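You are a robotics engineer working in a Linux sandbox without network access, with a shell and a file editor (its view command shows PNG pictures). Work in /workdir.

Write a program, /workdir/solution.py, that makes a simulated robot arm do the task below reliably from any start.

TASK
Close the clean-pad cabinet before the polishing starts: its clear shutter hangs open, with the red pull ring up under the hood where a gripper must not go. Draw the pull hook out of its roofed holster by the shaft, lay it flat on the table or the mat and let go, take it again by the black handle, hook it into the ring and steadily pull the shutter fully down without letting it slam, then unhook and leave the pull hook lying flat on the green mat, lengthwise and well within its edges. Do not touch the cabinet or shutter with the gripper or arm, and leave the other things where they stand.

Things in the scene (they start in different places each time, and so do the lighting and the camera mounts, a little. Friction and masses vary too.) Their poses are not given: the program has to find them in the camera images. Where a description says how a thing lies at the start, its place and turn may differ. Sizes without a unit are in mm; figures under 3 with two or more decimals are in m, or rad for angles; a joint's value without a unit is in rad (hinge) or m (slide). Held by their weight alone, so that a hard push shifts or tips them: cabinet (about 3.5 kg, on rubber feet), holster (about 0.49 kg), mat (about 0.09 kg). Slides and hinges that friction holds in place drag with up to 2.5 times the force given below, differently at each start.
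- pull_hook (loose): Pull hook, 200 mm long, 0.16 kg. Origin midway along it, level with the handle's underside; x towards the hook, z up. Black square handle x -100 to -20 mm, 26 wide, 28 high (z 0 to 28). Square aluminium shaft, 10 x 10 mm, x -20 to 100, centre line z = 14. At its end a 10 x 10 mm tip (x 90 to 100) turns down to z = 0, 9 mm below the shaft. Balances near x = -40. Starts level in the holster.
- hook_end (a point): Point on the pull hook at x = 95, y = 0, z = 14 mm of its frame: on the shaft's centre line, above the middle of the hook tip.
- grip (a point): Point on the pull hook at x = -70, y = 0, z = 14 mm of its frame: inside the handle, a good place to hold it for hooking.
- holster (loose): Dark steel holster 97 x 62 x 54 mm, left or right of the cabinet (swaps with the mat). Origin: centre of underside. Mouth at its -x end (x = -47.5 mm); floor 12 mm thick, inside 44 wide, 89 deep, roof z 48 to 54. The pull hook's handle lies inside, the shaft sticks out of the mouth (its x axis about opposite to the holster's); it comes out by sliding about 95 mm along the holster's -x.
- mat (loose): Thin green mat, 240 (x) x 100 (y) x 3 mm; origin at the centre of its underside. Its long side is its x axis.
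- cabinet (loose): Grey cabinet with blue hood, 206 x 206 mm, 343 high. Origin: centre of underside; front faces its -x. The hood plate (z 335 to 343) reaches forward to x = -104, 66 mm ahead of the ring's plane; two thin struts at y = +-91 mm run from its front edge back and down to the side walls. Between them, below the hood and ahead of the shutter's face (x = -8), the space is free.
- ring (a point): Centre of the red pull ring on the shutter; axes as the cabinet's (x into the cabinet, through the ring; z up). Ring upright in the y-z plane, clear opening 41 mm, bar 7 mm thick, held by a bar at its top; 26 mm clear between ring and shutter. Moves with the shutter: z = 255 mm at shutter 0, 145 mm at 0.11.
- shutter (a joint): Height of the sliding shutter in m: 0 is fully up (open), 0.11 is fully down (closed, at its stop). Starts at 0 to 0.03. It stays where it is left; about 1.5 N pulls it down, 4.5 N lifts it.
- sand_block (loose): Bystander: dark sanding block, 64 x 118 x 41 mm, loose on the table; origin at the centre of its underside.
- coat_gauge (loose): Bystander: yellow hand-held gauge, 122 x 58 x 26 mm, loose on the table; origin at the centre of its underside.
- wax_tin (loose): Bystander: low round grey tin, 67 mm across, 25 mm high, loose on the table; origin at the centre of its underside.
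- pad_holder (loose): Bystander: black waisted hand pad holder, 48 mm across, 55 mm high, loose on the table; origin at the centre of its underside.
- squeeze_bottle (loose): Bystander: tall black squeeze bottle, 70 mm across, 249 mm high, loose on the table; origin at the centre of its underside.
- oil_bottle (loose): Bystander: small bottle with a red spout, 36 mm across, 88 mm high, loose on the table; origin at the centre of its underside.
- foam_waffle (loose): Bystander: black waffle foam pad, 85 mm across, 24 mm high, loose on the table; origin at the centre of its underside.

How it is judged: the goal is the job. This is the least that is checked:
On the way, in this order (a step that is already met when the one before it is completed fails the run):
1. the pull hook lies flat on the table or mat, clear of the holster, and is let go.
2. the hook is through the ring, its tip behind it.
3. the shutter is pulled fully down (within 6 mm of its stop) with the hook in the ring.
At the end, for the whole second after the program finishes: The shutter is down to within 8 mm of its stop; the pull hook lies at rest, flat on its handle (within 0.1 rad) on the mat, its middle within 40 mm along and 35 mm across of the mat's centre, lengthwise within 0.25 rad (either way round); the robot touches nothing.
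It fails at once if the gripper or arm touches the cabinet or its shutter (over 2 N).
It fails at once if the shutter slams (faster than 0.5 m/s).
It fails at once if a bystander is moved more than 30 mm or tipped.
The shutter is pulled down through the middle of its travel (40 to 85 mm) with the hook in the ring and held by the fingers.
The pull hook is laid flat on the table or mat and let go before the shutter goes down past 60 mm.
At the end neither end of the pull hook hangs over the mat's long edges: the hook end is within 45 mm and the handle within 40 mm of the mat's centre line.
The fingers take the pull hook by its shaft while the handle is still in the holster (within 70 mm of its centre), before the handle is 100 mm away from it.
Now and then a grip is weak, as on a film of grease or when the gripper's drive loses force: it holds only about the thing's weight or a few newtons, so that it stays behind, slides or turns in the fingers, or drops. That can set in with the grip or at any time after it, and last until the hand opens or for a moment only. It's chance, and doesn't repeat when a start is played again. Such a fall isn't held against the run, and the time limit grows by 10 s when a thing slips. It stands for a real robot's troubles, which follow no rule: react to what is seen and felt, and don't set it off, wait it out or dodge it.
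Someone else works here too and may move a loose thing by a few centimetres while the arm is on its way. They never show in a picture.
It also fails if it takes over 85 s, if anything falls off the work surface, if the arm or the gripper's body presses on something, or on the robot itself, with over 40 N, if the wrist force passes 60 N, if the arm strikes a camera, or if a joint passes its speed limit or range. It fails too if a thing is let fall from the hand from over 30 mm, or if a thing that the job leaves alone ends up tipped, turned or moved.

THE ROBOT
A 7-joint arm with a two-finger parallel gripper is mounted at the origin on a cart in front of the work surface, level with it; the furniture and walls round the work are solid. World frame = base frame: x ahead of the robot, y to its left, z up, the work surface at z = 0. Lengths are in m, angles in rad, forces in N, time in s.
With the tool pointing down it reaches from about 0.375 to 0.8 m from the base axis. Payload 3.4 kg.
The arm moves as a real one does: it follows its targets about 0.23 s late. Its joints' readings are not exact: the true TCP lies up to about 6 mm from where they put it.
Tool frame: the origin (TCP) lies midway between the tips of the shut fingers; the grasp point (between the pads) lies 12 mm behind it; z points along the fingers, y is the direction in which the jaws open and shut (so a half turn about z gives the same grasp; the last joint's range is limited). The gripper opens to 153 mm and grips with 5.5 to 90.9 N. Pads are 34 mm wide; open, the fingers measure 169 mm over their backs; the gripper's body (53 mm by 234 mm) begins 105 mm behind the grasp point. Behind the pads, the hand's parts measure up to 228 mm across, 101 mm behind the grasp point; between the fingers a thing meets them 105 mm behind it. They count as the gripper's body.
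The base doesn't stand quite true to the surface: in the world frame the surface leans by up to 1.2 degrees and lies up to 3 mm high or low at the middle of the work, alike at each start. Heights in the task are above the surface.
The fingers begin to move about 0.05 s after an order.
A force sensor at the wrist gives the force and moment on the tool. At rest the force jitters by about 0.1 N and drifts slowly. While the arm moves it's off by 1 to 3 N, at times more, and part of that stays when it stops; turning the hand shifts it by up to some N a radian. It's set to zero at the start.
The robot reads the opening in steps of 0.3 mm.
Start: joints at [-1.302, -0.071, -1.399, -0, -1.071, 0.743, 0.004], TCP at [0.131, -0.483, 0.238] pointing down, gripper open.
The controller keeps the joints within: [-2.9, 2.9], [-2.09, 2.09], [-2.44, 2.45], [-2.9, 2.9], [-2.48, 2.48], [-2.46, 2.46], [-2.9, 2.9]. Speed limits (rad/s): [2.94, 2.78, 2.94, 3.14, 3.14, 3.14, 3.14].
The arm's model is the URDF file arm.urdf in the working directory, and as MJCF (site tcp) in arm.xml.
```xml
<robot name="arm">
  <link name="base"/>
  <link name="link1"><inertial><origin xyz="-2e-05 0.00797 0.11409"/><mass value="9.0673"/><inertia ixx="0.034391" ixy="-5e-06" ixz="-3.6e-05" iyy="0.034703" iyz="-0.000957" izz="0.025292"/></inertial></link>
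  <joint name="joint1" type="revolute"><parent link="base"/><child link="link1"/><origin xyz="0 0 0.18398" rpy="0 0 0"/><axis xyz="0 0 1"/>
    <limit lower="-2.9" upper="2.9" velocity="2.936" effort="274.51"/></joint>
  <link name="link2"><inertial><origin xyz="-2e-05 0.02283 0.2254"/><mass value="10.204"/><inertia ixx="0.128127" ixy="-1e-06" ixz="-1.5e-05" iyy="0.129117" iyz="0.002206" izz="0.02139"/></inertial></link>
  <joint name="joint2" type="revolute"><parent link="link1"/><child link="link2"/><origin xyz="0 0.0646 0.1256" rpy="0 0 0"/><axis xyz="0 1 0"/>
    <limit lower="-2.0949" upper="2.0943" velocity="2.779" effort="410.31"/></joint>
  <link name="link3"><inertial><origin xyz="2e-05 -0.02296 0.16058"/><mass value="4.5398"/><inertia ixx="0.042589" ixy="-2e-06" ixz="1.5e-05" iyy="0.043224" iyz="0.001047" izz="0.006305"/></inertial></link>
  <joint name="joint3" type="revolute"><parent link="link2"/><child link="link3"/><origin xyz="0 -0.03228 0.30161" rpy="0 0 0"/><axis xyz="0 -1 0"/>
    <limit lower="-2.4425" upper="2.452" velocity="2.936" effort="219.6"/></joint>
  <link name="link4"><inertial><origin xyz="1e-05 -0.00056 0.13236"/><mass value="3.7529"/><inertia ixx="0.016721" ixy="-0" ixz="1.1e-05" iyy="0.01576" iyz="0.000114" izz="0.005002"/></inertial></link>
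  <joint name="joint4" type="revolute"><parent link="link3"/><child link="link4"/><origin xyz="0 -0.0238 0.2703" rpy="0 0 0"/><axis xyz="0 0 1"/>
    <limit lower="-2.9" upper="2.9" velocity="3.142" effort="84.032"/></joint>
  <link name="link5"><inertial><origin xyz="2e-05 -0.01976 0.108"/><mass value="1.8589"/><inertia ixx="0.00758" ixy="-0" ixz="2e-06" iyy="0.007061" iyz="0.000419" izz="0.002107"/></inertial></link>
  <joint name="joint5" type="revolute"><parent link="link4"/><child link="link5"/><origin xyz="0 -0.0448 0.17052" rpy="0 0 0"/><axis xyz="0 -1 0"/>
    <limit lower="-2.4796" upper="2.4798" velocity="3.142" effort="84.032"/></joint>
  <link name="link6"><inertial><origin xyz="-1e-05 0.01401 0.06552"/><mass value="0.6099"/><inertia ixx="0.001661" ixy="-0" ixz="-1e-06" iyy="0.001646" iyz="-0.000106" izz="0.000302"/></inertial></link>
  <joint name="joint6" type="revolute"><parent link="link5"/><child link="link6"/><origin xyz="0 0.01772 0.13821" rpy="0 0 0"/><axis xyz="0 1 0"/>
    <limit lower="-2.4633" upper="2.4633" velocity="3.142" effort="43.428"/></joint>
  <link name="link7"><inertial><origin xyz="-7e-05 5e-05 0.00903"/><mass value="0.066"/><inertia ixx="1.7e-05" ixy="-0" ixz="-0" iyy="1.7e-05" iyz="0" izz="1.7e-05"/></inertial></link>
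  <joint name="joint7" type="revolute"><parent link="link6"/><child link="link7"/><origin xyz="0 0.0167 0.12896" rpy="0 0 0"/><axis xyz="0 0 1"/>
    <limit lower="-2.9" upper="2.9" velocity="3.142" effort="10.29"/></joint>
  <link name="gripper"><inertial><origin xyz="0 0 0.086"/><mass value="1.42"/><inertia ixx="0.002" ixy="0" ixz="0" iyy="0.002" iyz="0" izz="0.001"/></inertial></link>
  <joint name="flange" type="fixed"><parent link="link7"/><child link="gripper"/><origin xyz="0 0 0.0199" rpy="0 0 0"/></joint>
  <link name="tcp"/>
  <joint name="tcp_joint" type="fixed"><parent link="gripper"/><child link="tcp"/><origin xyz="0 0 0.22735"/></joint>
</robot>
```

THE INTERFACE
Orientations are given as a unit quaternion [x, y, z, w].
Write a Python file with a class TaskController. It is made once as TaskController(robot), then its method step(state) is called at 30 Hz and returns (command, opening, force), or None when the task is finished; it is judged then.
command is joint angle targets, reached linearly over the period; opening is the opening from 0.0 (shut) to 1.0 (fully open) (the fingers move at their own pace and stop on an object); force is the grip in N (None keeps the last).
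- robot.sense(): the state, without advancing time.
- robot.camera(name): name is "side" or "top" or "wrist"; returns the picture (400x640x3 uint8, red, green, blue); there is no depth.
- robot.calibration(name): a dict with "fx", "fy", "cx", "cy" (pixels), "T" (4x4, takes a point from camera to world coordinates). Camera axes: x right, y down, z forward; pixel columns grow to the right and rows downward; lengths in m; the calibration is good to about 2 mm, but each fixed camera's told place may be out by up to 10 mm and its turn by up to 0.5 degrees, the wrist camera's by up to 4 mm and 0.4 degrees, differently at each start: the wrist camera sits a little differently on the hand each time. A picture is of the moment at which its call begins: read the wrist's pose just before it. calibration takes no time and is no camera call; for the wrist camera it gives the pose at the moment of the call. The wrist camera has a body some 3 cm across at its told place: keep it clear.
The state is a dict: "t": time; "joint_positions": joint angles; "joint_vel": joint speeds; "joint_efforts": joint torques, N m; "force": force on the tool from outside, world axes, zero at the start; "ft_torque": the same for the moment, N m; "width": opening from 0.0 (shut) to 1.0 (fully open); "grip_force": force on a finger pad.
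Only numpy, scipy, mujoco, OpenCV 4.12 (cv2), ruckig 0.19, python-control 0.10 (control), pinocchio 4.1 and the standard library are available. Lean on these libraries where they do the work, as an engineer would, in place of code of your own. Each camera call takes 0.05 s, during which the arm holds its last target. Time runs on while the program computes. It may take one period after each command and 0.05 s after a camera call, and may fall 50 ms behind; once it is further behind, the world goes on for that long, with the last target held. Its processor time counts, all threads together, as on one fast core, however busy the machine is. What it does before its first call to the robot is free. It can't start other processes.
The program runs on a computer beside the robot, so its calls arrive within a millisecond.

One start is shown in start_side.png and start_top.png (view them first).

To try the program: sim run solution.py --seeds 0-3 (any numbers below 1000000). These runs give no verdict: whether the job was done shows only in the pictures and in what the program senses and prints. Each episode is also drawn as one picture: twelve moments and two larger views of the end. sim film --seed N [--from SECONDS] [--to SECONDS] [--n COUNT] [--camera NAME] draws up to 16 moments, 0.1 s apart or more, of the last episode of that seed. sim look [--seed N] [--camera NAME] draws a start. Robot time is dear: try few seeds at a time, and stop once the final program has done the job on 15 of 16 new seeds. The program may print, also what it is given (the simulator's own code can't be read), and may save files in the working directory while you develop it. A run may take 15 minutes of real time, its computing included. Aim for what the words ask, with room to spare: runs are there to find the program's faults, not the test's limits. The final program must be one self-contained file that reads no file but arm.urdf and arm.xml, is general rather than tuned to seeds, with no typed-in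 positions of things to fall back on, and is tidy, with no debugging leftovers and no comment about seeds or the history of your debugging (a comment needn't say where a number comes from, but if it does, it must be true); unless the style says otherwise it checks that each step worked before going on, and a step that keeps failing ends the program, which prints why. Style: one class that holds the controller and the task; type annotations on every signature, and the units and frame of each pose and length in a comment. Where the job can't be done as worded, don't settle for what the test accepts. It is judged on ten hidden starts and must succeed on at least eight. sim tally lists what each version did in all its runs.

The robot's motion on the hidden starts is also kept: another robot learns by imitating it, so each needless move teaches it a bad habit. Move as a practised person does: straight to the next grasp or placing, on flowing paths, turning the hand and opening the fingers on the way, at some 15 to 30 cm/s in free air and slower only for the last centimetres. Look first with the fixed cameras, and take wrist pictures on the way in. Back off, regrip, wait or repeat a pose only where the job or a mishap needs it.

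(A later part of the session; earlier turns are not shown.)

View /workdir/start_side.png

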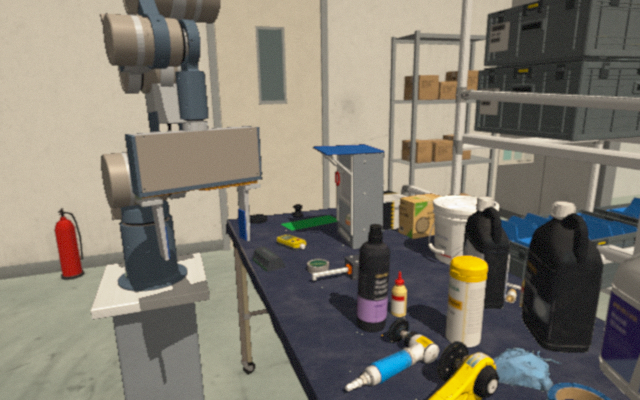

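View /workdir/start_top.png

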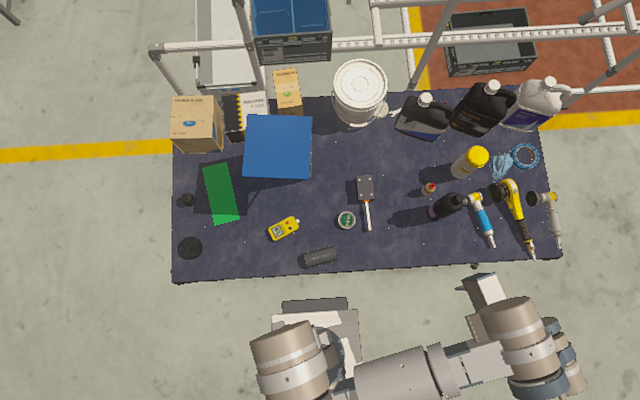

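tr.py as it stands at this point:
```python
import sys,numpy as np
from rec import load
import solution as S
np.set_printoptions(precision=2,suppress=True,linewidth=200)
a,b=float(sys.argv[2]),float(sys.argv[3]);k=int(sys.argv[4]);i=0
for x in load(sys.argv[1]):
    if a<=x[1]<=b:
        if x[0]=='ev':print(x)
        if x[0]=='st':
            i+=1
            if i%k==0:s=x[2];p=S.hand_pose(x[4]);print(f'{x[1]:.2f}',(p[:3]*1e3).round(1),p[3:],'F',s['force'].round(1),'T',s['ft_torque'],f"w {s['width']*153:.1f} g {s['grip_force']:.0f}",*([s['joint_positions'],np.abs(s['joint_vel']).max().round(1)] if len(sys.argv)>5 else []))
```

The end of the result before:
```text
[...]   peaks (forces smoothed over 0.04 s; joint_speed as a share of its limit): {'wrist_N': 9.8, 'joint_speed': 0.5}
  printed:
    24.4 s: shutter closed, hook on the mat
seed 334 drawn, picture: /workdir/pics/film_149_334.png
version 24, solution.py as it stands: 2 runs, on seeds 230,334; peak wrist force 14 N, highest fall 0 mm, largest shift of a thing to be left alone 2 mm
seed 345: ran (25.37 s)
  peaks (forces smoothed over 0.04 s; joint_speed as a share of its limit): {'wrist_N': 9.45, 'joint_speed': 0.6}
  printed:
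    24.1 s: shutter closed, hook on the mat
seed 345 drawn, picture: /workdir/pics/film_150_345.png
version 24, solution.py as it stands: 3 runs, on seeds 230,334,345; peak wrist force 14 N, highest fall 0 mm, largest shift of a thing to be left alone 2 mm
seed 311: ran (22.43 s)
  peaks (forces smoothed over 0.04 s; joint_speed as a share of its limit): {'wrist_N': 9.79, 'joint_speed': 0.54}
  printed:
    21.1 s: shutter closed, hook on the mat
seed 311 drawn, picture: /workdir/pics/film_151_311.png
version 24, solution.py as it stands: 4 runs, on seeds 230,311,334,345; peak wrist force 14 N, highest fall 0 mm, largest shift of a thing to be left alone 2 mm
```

```bash
cd /workdir && python3 - <<'EOF'
import ast,re
s=open('solution.py').read();t=ast.parse(s)
for n in ast.walk(t):
    if isinstance(n,ast.FunctionDef):
        if n.returns is None or any(a.annotation is None and a.arg!='self' for a in n.args.args): print('unannotated',n.name)
        if len(re.findall(r'\b'+n.name+r'\b',s))<2: print('unused',n.name)
        st={x.id for x in ast.walk(n) if isinstance(x,ast.Name) and isinstance(x.ctx,ast.Store)};ld={x.id for x in ast.walk(n) if isinstance(x,ast.Name) and isinstance(x.ctx,ast.Load)}
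        if st-ld-{'_'}: print('unused var',n.name,st-ld)
for w in set(re.findall(r'\b[A-Z][A-Z_]{2,}\b',s))|set(re.findall(r'self\.\w+',s)):
    if len(re.findall(re.escape(w)+r'\b',s))<2: print('once',w)
print(re.findall(r'(?i)seed|debug|open\(\s*["\']',s), max(map(len,s.split('\n'))))
EOF
sed -n '/def _job/,/def _survey/p;/def _draw_and_lay/,/def _close/p;/def _drawn/,/def _plan_mat_place/p;/def _see_roll/,/def _see_ring/p' solution.py
```

```text
unused __init__
unused var track {'_', 'seen', 'grasp'}
unused var track {'place'}
once self._plan_spot
once self._plan_shaft_grasp
once self._tip_rise
once self._find_bottle
once self._within_last_joint
once self._job
once self._unhook
once self._find_again
once self._map_clutter
once self._plan_lookouts
once INTER_LINEAR
once self._lay_on_mat
once self._survey
once self._target
once self._plan_via
once self._tip_over
once self._close
once self._can_tip_over
once self._pull
once self._register_top
once self._register_wrist
once self._tidy
once self._refine_hook
once self._draw_and_lay
once self._see_roll
once self._turn_in_hand
once self._take_handle
once self._hook_in
once self._fix_ring
[] 110
    def _job(self) -> Action:
        """Do whatever the hook's place calls for next, and look at the outcome each time."""
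        self.joints = np.array(self.state["joint_positions"])
        self.wrist_bend = self.joints[4]
        self.goal = hand_pose(self._hand())
        self._survey()
        closed = False
        for _ in range(ROUNDS):
            if self._can_tip_over():
                yield from self._tip_over()
            elif not self._handle_free():
                if (yield from self._draw_and_lay()):
                    continue
            elif (yield from self._take_handle()):
                on_side = self.fell and self.held_width > HANDLE_WIDTH + 0.0006
                if not (closed or on_side or self.roll_way):
                    closed = yield from self._close()
                yield from self._lay_on_mat()
            yield from self._find_again()
            if closed and self._tidy():
                yield from self._settle()
                self._say("shutter closed, hook on the mat")
                return True
        raise RuntimeError("the hook would not lie flat and central on the mat" if closed
                           else "the shutter could not be pulled down" if self._handle_free()
                           else "the hook could not be laid where its handle is free")

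    def _survey(self) -> None:
    def _draw_and_lay(self) -> Action:
        """Take the shaft, slide the handle out, lay the hook on bare table and let go."""
        if not (yield from self._take(self._plan_shaft_grasp, SHAFT_WIDTH, 0.10)):
            return False
        if self.seat is None:
            self.seat = self.hook
        drawn = self._drawn(self.hook)
        out = np.r_[apply(drawn @ np.linalg.inv(self.hook), self.goal[:3]), self.goal[3:]]
        out[3] += wrap(heading(drawn) - heading(self.hook))
        yield from self._go(raised(self.goal, 0.003), SLOW)
        if not (yield from self._go(raised(out, 0.003), 0.13, self._slipped)) or self._slipped(True):
            self._halt()
            yield from self._release()
            return False
        if self._width() < SHAFT_WIDTH + 0.0008:         # the jaws have squared the shaft up
            self.held = self.held @ rolled(-hand_pose(self.held)[5])
        upright = on_edge(hand_pose(self.held)[5]) @ np.linalg.inv(self.held)
        laid = hand_pose(self._plan_spot(drawn, upright) @ upright)
        if (yield from self._go(raised(laid, 0.006), FAST,
                                lambda: self._bumped(8.0, 1.0) or self._slipped())):
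            return (yield from self._set_down(laid))
        self._say("the hook slipped or touched early on the way to the table")
        yield from self._release()
        return False

    def _take_handle(self) -> Action:
        """Grip the handle where the hook balances, so that a weak grip still holds it level."""
        return (yield from self._take(lambda: frame(HANDLE_GRASP), HANDLE_WIDTH, 0.04))

    def _take(self, plan: Callable[[], Array], width: float, hover: float) -> Action:
        """Grip the hook where it is width wide, coming down from hover above the grasp.

        plan gives the hand's frame in the hook's frame.
        """
        grasp, planned_for = plan(), self.hook
        seen = False
        heights = [] if self.laid_z is None else [(self.laid_z, 8.0)]    # with weights
        self.laid_z = None

        def pose() -> Array:
            return self._within_last_joint(hand_pose(self.hook @ grasp))

        def track() -> bool:
            nonlocal grasp, planned_for, seen
            if self._due() and np.linalg.norm(self._hand()[:2, 3] - self.hook[:2, 3]) < 0.2:
                found = self._find_hook(self._look("wrist"), self.hook[2, 3])
                if found is not None:
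                    blur = 0.2 + np.linalg.norm(self.state["joint_vel"])
                    heights.append((found[2, 3], blur ** -2))
                    found[2, 3] = np.average([z for z, _ in heights], weights=[w for _, w in heights])
                    self._register_top(found[:3, 3] - self.hook[:3, 3])
                    before, self.hook, seen = pose(), found, True
                    if np.linalg.norm(found[:2, 3] - planned_for[:2, 3]) > 0.02:
                        grasp, planned_for = plan(), found
                    self._nudge(pose() - before)
            return False

        self._open(pose(), width)
        if np.linalg.norm(self.goal[:2] - pose()[:2]) > 0.1:
            hover = max(hover, 0.10)
        if self.goal[2] < pose()[2] + hover - 0.01:
            yield from self._go(np.r_[self.goal[:2], pose()[2] + hover, self.goal[3:]], BRISK, track)
        yield from self._travel(lambda: raised(pose(), hover), track)
        self._open(pose(), width)
        if hover > 0.05:
            self._check_cabinet()
            yield from self._go(raised(pose(), 0.04), BRISK, track)
        if not seen:
            yield from self._settle(track)
        if not seen:
            self._say("the wrist camera does not see the hook")
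            return False
        speed = STEADY
        if self._finger_room(pose()) < 0.006:
            self._say("there is little room for the fingers")
            self.opening, speed = width + 0.016, CREEP
            yield from self._settle(track, 0.0)
        if not (yield from self._reach(pose(), speed, lambda: self._bumped(8.0, 0.8) or track(), 0.15)):
            if self._hand()[2, 3] > pose()[2] + 0.008:
                self._say("the fingers met something on the way down")
                self.hemmed_in = width == HANDLE_WIDTH
                return False
            yield from self._reach(raised(self.goal, 0.003), SLOW)

        self.opening, self.grasp_pose = 0.0, self.goal
        self._check_cabinet()
        deadline = self._now() + 0.8
        while self._weak() and self._now() < deadline:
            yield
        yield
        self.held_width = self._width()
        if not width - 0.002 < self.held_width < width + 0.006 or self._weak():
            self._say(f"poor grip: {self.held_width * 1e3:.0f} mm, {self.state['grip_force']:.0f} N")
            yield from self._release()
            return False
        held = hand_pose(np.linalg.inv(self._hand()) @ self.hook)
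        self.held = frame([held[0], 0.0, held[2], 0.0, held[4], -np.arcsin(grasp[2, 1])])
        self.held[1, 3] = -self.held[1, 2] * AXIS_Z      # the jaws centre it and turn it straight
        return True

    def _close(self) -> Action:
    def _drawn(self, hook: Array) -> Array:
        """The hook's frame once it has slid free of the holster, veering if a thing lies ahead."""
        out, aside = (0.0, 0.0) if self.seat is None else (np.linalg.inv(self.seat) @ hook)[:2, 3]
        if not (abs(aside) < 0.04 and -0.04 < out < DRAW):
            return hook
        moves = np.array([[DRAW, 0.0, veer] for veer in (0.0, 0.15, -0.15, 0.3, -0.3, 0.45, -0.45)])
        moves *= (DRAW - out) / DRAW
        paths = swept(hook, -0.085, moves, 5)
        bearings = np.arctan2(paths[-1, :, 1, 3], paths[-1, :, 0, 3])
        winding = np.abs(hand_pose(hook)[3] + moves[:, 2] - bearings)
        cost = (4.0 * self._crowding(paths, self.things, PASSING).max(axis=0) + 0.02 * np.abs(moves[:, 2])
                + np.maximum(winding - max(winding[0], 2.6), 0.0))
        return paths[-1, np.argmin(cost)]

    def _within_last_joint(self, pose: Array) -> Array:
        """The pose, turned as little as keeps the last joint in its range."""
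        if abs(pose[3] - np.arctan2(pose[1], pose[0])) < 2.4:
            return pose
        last = self._posture(pose)[6]
        excess = last - np.clip(last, -LAST_JOINT_RANGE, LAST_JOINT_RANGE)
        return pose + [0.0, 0.0, 0.0, excess, 0.0, 0.0]

    def _posture(self, pose: Array) -> Array:
        """The joint angles that a pose needs, whether or not they are in range."""
        bearing = np.arctan2(pose[1], pose[0])
        guess = np.array([bearing, 0.1, -1.5, 0.0, self.wrist_bend, 0.5, bearing - pose[3]])
        return self._solve(pose, guess, limited=False)

    def _plan_shaft_grasp(self) -> Array:
        """Hand frame in the hook's frame: near the handle, leaning only to clear tall things."""
        away = 0.0 if self.bottle is None else np.sign(apply(np.linalg.inv(self.hook), self.bottle)[1])
        options = np.array(list(product((0.017, 0.04, 0.065), (0.0, 0.25, 0.5, -0.25),
                                        away * np.array([0.0, 0.28, 0.55]))))    # x, pitch, roll
        grasps = np.array([rolled(roll) @ frame([x, 0.0, AXIS_Z, 0.0, pitch, 0.0])
                           @ level(z=0.013 * abs(pitch) - 0.0085) for x, pitch, roll in options])
        cost = np.abs(options) @ [0.3, 0.015, 0.04] + 0.012 * (options[:, 2] != 0.0)
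        hooks = np.linspace(self.hook, self._drawn(self.hook), 4)
        gaps = self._clearance((hooks[:, None] @ grasps).reshape(-1, 4, 4)).reshape(4, -1)
        cost += 2.0 * np.maximum(MARGIN - gaps.min(axis=0), 0.0)
        best = np.argsort(cost)[:16]
        twists = np.abs([self._posture(pose)[[3, 6]] for pose in hand_pose(self.hook @ grasps[best])])
        strain = np.maximum(twists - [0.9, LAST_JOINT_RANGE], 0.0).sum(axis=1)
        return grasps[best[np.argmin(cost[best] + 0.3 * strain)]]

    def _plan_spot(self, drawn: Array, hand: Array) -> Array:
        """Frame for the hook on bare table near the holster, partly turned towards the cabinet.

        hand is the hand's frame in the hook's as it is laid down.
        """
        start = hand_pose(drawn @ hand)
        unwind = -np.sign(start[3] - np.arctan2(start[1], start[0]))
        moves = np.array(list(product((0.0, 0.02, 0.04), np.linspace(-0.12, 0.12, 9),
                                      unwind * np.linspace(0.0, 1.6, 7))))
        paths = swept(drawn, hand[0, 3], moves, 8)
        spots = paths[-1]
        taken = self.things.copy()
        self._paint(taken, self.seat @ level(SEATED_X), HOLSTER_SIZE / 2 - 0.008, 1)     # may pass closer
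        self._paint(taken, self.mat, MAT_SIZE[:2] / 2, 1)
        crowding = self._crowding(paths, taken, PASSING)
        cost = (0.15 * np.linalg.norm(moves[:, :2], axis=1) + 0.004 * np.abs(np.abs(moves[:, 2]) - 0.8)
                + 6.0 * crowding.max(axis=0) + crowding.sum(axis=0)
                + 2.0 * self._crowding(spots, taken | self.off_table, 0.025))
        spots[:, 2, 3] = drawn[2, 3] if drawn is self.hook else self.seat[2, 3] - SEATED_Z
        cost += [0.0 if self._clear_of_holster(spot, 0.145) else 0.1 for spot in spots]
        best = np.argsort(cost)[:70]
        cost, spots = cost[best], spots[best]
        laying = hand_pose(spots @ hand)
        for poses in ((self.goal + laying) / 2, laying, hand_pose(spots @ frame(HANDLE_GRASP))):
            cost += 3.0 * np.maximum(MARGIN - self._clearance(frame(poses)), 0.0)
            cost += np.maximum(np.abs(poses[:, 3] - np.arctan2(poses[:, 1], poses[:, 0])) - 2.6, 0.0)
        return spots[np.argmin(cost)]

    def _crowding(self, hooks: Array, taken: Array, wanted: float) -> Array:
        """For each frame of the hook, by how much its gap to a map's taken cells falls short."""
        xs = np.linspace(-0.092, 0.096, 11)
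        axis = np.c_[xs, np.zeros((len(xs), 2)), np.ones_like(xs)] @ np.swapaxes(hooks, -1, -2)
        gaps = self._room(axis, taken) - np.where(xs < 0.05, 0.015, 0.006)       # handle and fingers
        return np.maximum(wanted - gaps.min(axis=-1), 0.0)

    def _room(self, points: Array, taken: Array) -> Array:
        """Distance on the table from world points to the nearest taken cell of a map."""
        distances = cv2.distanceTransform(1 - taken, cv2.DIST_L2, 3) * MAP_CELL
        cells = ((points[..., :2] - self.map_origin) / MAP_CELL).round().astype(int)
        cells = np.clip(cells, 0, np.array(MAP_SHAPE[::-1]) - 1)
        return distances[cells[..., 1], cells[..., 0]]

    def _plan_mat_place(self) -> Array:
    def _see_roll(self, view: View) -> int:
        """The way the hook must roll to lie flat (0: none), as seen from right above the mat."""
        eye = apply(np.linalg.inv(self.hook), view["T"][:3, 3])
        mat = self._fit_plate(view, "green", MAT_SIZE, self.mat) if view["close"] else None
        if mat is None:
            return 0
        self.mat = mat
        if not self.fell or abs(eye[1]) > 0.2 * eye[2]:
            return 0
        spots = [[[x, way * y, 0.018] for x in (0.093, 0.096) for y in (0.010, 0.0115)] for way in (1, 0, -1)]
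        left, shaft, right = sample(view, apply(self.hook, spots)).mean(axis=1)
        for way, near, far in ((1, left, right), (-1, right, left)):     # on its side, the tip sticks out
            if near.min() > 0.8 * shaft.min() and tint(far, "green") > PLATE_TINT:
                return way
        hook = np.linalg.inv(mat) @ self.hook
        if tint(np.array([left, right]), "green").min() > PLATE_TINT and hook[2, 3] > 0.007 and eye[0] < 0.0:
            return -1 if hook[1, 3] * hook[0, 0] > 0 else 1     # tip up: it looks longer, so nearer
        return 0

    def _see_ring(self, side: View) -> Optional[tuple[float, float, float]]:
```

```bash
cd /workdir && md5sum solution.py; for r in 255-258 259-262; do sim run solution.py --seeds $r | grep -v "drawn"; sim tally | tail -1; done
```

```text
64e3a02655af0b42b03256013e2bd4f5  solution.py
seed 255: ran (23.82 s, 0.07 s of it while the program computed)
  peaks (forces smoothed over 0.04 s; joint_speed as a share of its limit): {'wrist_N': 19.82, 'joint_speed': 0.48}
  printed:
    22.5 s: shutter closed, hook on the mat
seed 256: ran (23.82 s)
  peaks (forces smoothed over 0.04 s; joint_speed as a share of its limit): {'wrist_N': 19.94, 'joint_speed': 0.54}; upsets: ['cabinet was moved 30 mm at 3.0 s']
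  printed:
    22.5 s: shutter closed, hook on the mat
seed 257: ran (23.3 s)
  peaks (forces smoothed over 0.04 s; joint_speed as a share of its limit): {'wrist_N': 14.89, 'joint_speed': 0.53}
  printed:
    22.0 s: shutter closed, hook on the mat
seed 258: stopped at 21.22 s: the force at the wrist passed 60 N (21.22 s)
  peaks (forces smoothed over 0.04 s; joint_speed as a share of its limit): {'wrist_N': 67.58, 'joint_speed': 0.55}
4 run
version 24, solution.py as it stands: 8 runs, on seeds 230,255-258,311,334,345; peak wrist force 68 N, highest fall 0 mm, largest shift of a thing to be left alone 2 mm
seed 259: ran (22.85 s)
  peaks (forces smoothed over 0.04 s; joint_speed as a share of its limit): {'wrist_N': 15.76, 'joint_speed': 0.54}
  printed:
    21.6 s: shutter closed, hook on the mat
seed 260: ran (24.28 s)
  peaks (forces smoothed over 0.04 s; joint_speed as a share of its limit): {'wrist_N': 21.66, 'joint_speed': 0.55}
  printed:
    23.0 s: shutter closed, hook on the mat
seed 261: ran (27.28 s)
  peaks (forces smoothed over 0.04 s; joint_speed as a share of its limit): {'wrist_N': 20.96, 'joint_speed': 0.52}; upsets: ['cabinet was moved 34 mm at 15.2 s']
  printed:
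    15.6 s: the cabinet was moved
    15.6 s: the pull ended with the shutter at 17 mm
    26.0 s: shutter closed, hook on the mat
seed 262: ran (25.87 s)
  peaks (forces smoothed over 0.04 s; joint_speed as a share of its limit): {'wrist_N': 11.26, 'joint_speed': 0.54}; upsets: ['cabinet was moved 32 mm at 14.7 s']
  printed:
    14.9 s: the cabinet was moved
    14.9 s: the pull ended with the shutter at 44 mm
    24.6 s: shutter closed, hook on the mat
4 run
version 24, solution.py as it stands: 12 runs, on seeds 230,255-262,311,334,345; peak wrist force 68 N, highest fall 0 mm, largest shift of a thing to be left alone 2 mm
```

```bash
cd /workdir && sim film --seed 258 --from 19 --to 21.2 --n 8 --camera wrist; sim run dev.py --seeds 258 | tee o.txt; python3 tr.py $(grep record o.txt | awk '{print $2}') 19.6 22 1
```

View /workdir/pics/part_12_258.png

```text
picture: /workdir/pics/part_12_258.png
seed 258: stopped at 21.22 s: the force at the wrist passed 60 N (21.22 s)
  peaks (forces smoothed over 0.04 s; joint_speed as a share of its limit): {'wrist_N': 67.58, 'joint_speed': 0.55}
  printed:
    record 27462647
      _pull 15.3-17.9 True hook [374.3 301.9   1.2 104.3] sh 109.5 ring [628.7  -3.4 143.6  -8.5] w 25.5
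seed 258 drawn, picture: /workdir/pics/film_160_258.png
1 run
19.62 [447.1 -59.2 134.7] [-0.17 -0.35 -0.  ] F [-4.5  2.1 -1.8] T [0.12 0.6  0.02] w 25.5 g 75
19.65 [447.7 -66.9 133.6] [-0.17 -0.35 -0.  ] F [-4.4  1.5 -2.8] T [0.11 0.58 0.01] w 25.5 g 75
19.68 [448.8 -74.8 132.5] [-0.17 -0.35 -0.  ] F [-3.9  0.8 -2.9] T [0.09 0.58 0.  ] w 25.5 g 75
19.77 [453.1 -94.5 129.9] [-0.17 -0.35 -0.  ] F [-3.6 -0.2 -1.5] T [ 0.01  0.53 -0.01] w 25.5 g 75
19.80 [ 455.1 -101.7  128.9] [-0.17 -0.35 -0.  ] F [-3.9  1.  -1.4] T [ 0.04  0.55 -0.  ] w 25.5 g 75
19.83 [ 457.4 -108.7  128.1] [-0.17 -0.35 -0.  ] F [-5.6  1.9 -1.6] T [0.09 0.59 0.  ] w 25.5 g 75
19.87 [ 460.3 -115.7  127.2] [-0.17 -0.35 -0.  ] F [-5.4  1.9 -2.2] T [0.13 0.59 0.02] w 25.5 g 75
19.90 [ 463.8 -123.1  126.3] [-0.17 -0.35 -0.  ] F [-4.6  1.8 -2.6] T [0.14 0.57 0.02] w 25.5 g 75
19.93 [ 467.7 -130.8  125.3] [-0.17 -0.35 -0.  ] F [-3.5  1.9 -1.9] T [0.14 0.55 0.02] w 25.5 g 75
19.97 [ 471.7 -139.   124.2] [-0.17 -0.35 -0.  ] F [-3.7  2.1 -2.2] T [0.12 0.54 0.02] w 25.5 g 75
20.05 [ 482.2 -160.   120.4] [-0.17 -0.35 -0.  ] F [-3.2 -0.1 -1.5] T [0.03 0.44 0.01] w 25.5 g 75
20.08 [ 486.  -168.   118.5] [-0.17 -0.35  0.  ] F [-4.   1.1 -2.6] T [ 0.04  0.48 -0.02] w 25.5 g 75
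20.12 [ 489.6 -175.8  116.4] [-0.16 -0.35 -0.  ] F [-4.   1.7 -1.3] T [0.1  0.54 0.01] w 25.5 g 75
20.15 [ 493.5 -183.6  114.1] [-0.16 -0.35 -0.  ] F [-4.   2.3 -2.5] T [0.11 0.54 0.03] w 25.5 g 75
20.18 [ 497.5 -191.8  111.7] [-0.16 -0.35  0.  ] F [-3.2  1.4 -1.3] T [0.13 0.52 0.02] w 25.5 g 75
20.22 [ 501.7 -200.2  109.3] [-0.16 -0.35  0.  ] F [-2.8  1.8 -1.6] T [ 0.08  0.54 -0.  ] w 25.5 g 75
20.25 [ 506.  -208.7  107. ] [-0.16 -0.35  0.  ] F [-3.2  0.6 -0.9] T [0.06 0.53 0.01] w 25.5 g 75
20.33 [ 516.5 -229.6  102.4] [-0.16 -0.34  0.  ] F [-2.8  0.2 -2.4] T [-0.01  0.48 -0.02] w 25.5 g 75
20.37 [ 520.5 -237.2  101.1] [-0.16 -0.34  0.  ] F [-3.   0.2 -2.4] T [-0.01  0.46 -0.04] w 25.5 g 75
20.40 [ 524.2 -244.3  100. ] [-0.16 -0.35  0.  ] F [-3.3  0.2 -2.1] T [ 0.02  0.51 -0.01] w 25.5 g 75
20.43 [ 527.7 -251.1   98.9] [-0.16 -0.35  0.  ] F [-3.6  0.2 -2.2] T [ 0.05  0.5  -0.01] w 25.5 g 75
20.47 [ 531.2 -257.6   97.8] [-0.16 -0.35  0.  ] F [-3.5  0.1 -1.8] T [0.05 0.51 0.01] w 25.5 g 75
20.50 [ 534.6 -264.    96.8] [-0.16 -0.35  0.  ] F [-3.7  0.7 -2. ] T [-0.    0.48 -0.03] w 25.5 g 75
20.53 [ 537.9 -269.9   95.7] [-0.16 -0.35  0.  ] F [-3.4  0.4 -1.7] T [-0.03  0.48 -0.02] w 25.5 g 75
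20.62 [ 544.7 -281.9   92.2] [-0.16 -0.35 -0.  ] F [-2.2 -1.1 -0.4] T [-0.07  0.42 -0.05] w 25.5 g 75
20.65 [ 546.5 -285.1   90.3] [-0.16 -0.35 -0.  ] F [-2.6  0.3 -1. ] T [-0.04  0.45 -0.04] w 25.5 g 75
20.68 [ 548.  -287.6   88. ] [-0.16 -0.35 -0.  ] F [-2.9  0.1 -0.4] T [-0.01  0.44 -0.01] w 25.5 g 75
20.72 [ 549.4 -289.7   85. ] [-0.16 -0.35 -0.  ] F [-2.3 -0.1  0.3] T [-0.    0.43 -0.03] w 25.5 g 75
20.75 [ 550.5 -291.1   81.3] [-0.16 -0.35 -0.  ] F [-2.4  0.   0.1] T [ 0.02  0.46 -0.01] w 25.5 g 75
('ev', 20.7833, '_set_down')
20.78 [ 551.2 -292.1   76.9] [-0.16 -0.35 -0.  ] F [-3.5 -0.  -0.2] T [ 0.03  0.49 -0.02] w 25.5 g 75
20.82 [ 551.8 -292.8   71.9] [-0.16 -0.35 -0.  ] F [-3.  -0.  -0.7] T [0.05 0.5  0.  ] w 25.5 g 75
20.85 [ 552.4 -293.4   66.4] [-0.15 -0.35 -0.  ] F [-3.1  0.7 -0.4] T [0.08 0.52 0.  ] w 25.5 g 75
20.88 [ 553.2 -293.8   60.6] [-0.15 -0.35 -0.  ] F [-2.6  1.  -0.5] T [ 0.08  0.54 -0.01] w 25.5 g 75
20.92 [ 554.1 -294.2   54.2] [-0.15 -0.35 -0.  ] F [-2.5  1.3 -0.7] T [0.08 0.53 0.  ] w 25.5 g 75
20.95 [ 555.1 -294.6   47.5] [-0.15 -0.35 -0.  ] F [-2.3  1.  -0.9] T [ 0.07  0.51 -0.  ] w 25.5 g 75
20.98 [ 556.1 -295.    40.4] [-0.15 -0.35 -0.  ] F [-2.   1.3 -1.7] T [ 0.06  0.52 -0.  ] w 25.5 g 75
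21.02 [ 557.2 -295.2   33. ] [-0.15 -0.35 -0.  ] F [-3.3  1.4 -1.1] T [ 0.06  0.5  -0.  ] w 25.5 g 75
21.05 [ 558.2 -295.4   25.5] [-0.15 -0.35  0.  ] F [-3.2  2.1 -1.1] T [0.08 0.53 0.01] w 25.5 g 75
21.08 [ 559.2 -295.6   18.3] [-0.14 -0.35  0.  ] F [-2.8  2.3 -2.2] T [ 0.08  0.56 -0.  ] w 25.5 g 75
21.12 [ 560.2 -295.8   11.5] [-0.14 -0.35  0.  ] F [-2.2  0.7 -2.5] T [ 0.06  0.53 -0.  ] w 25.5 g 75
21.15 [ 562.9 -297.     7.5] [-0.14 -0.35  0.  ] F [-33.3   9.3 134.4] T [ 1.34 -3.17  0.75] w 25.5 g 75
21.18 [ 565.1 -298.1    3.6] [-0.14 -0.35 -0.  ] F [-8.9  3.4 10.2] T [0.49 0.51 0.14] w 26.1 g 8
```

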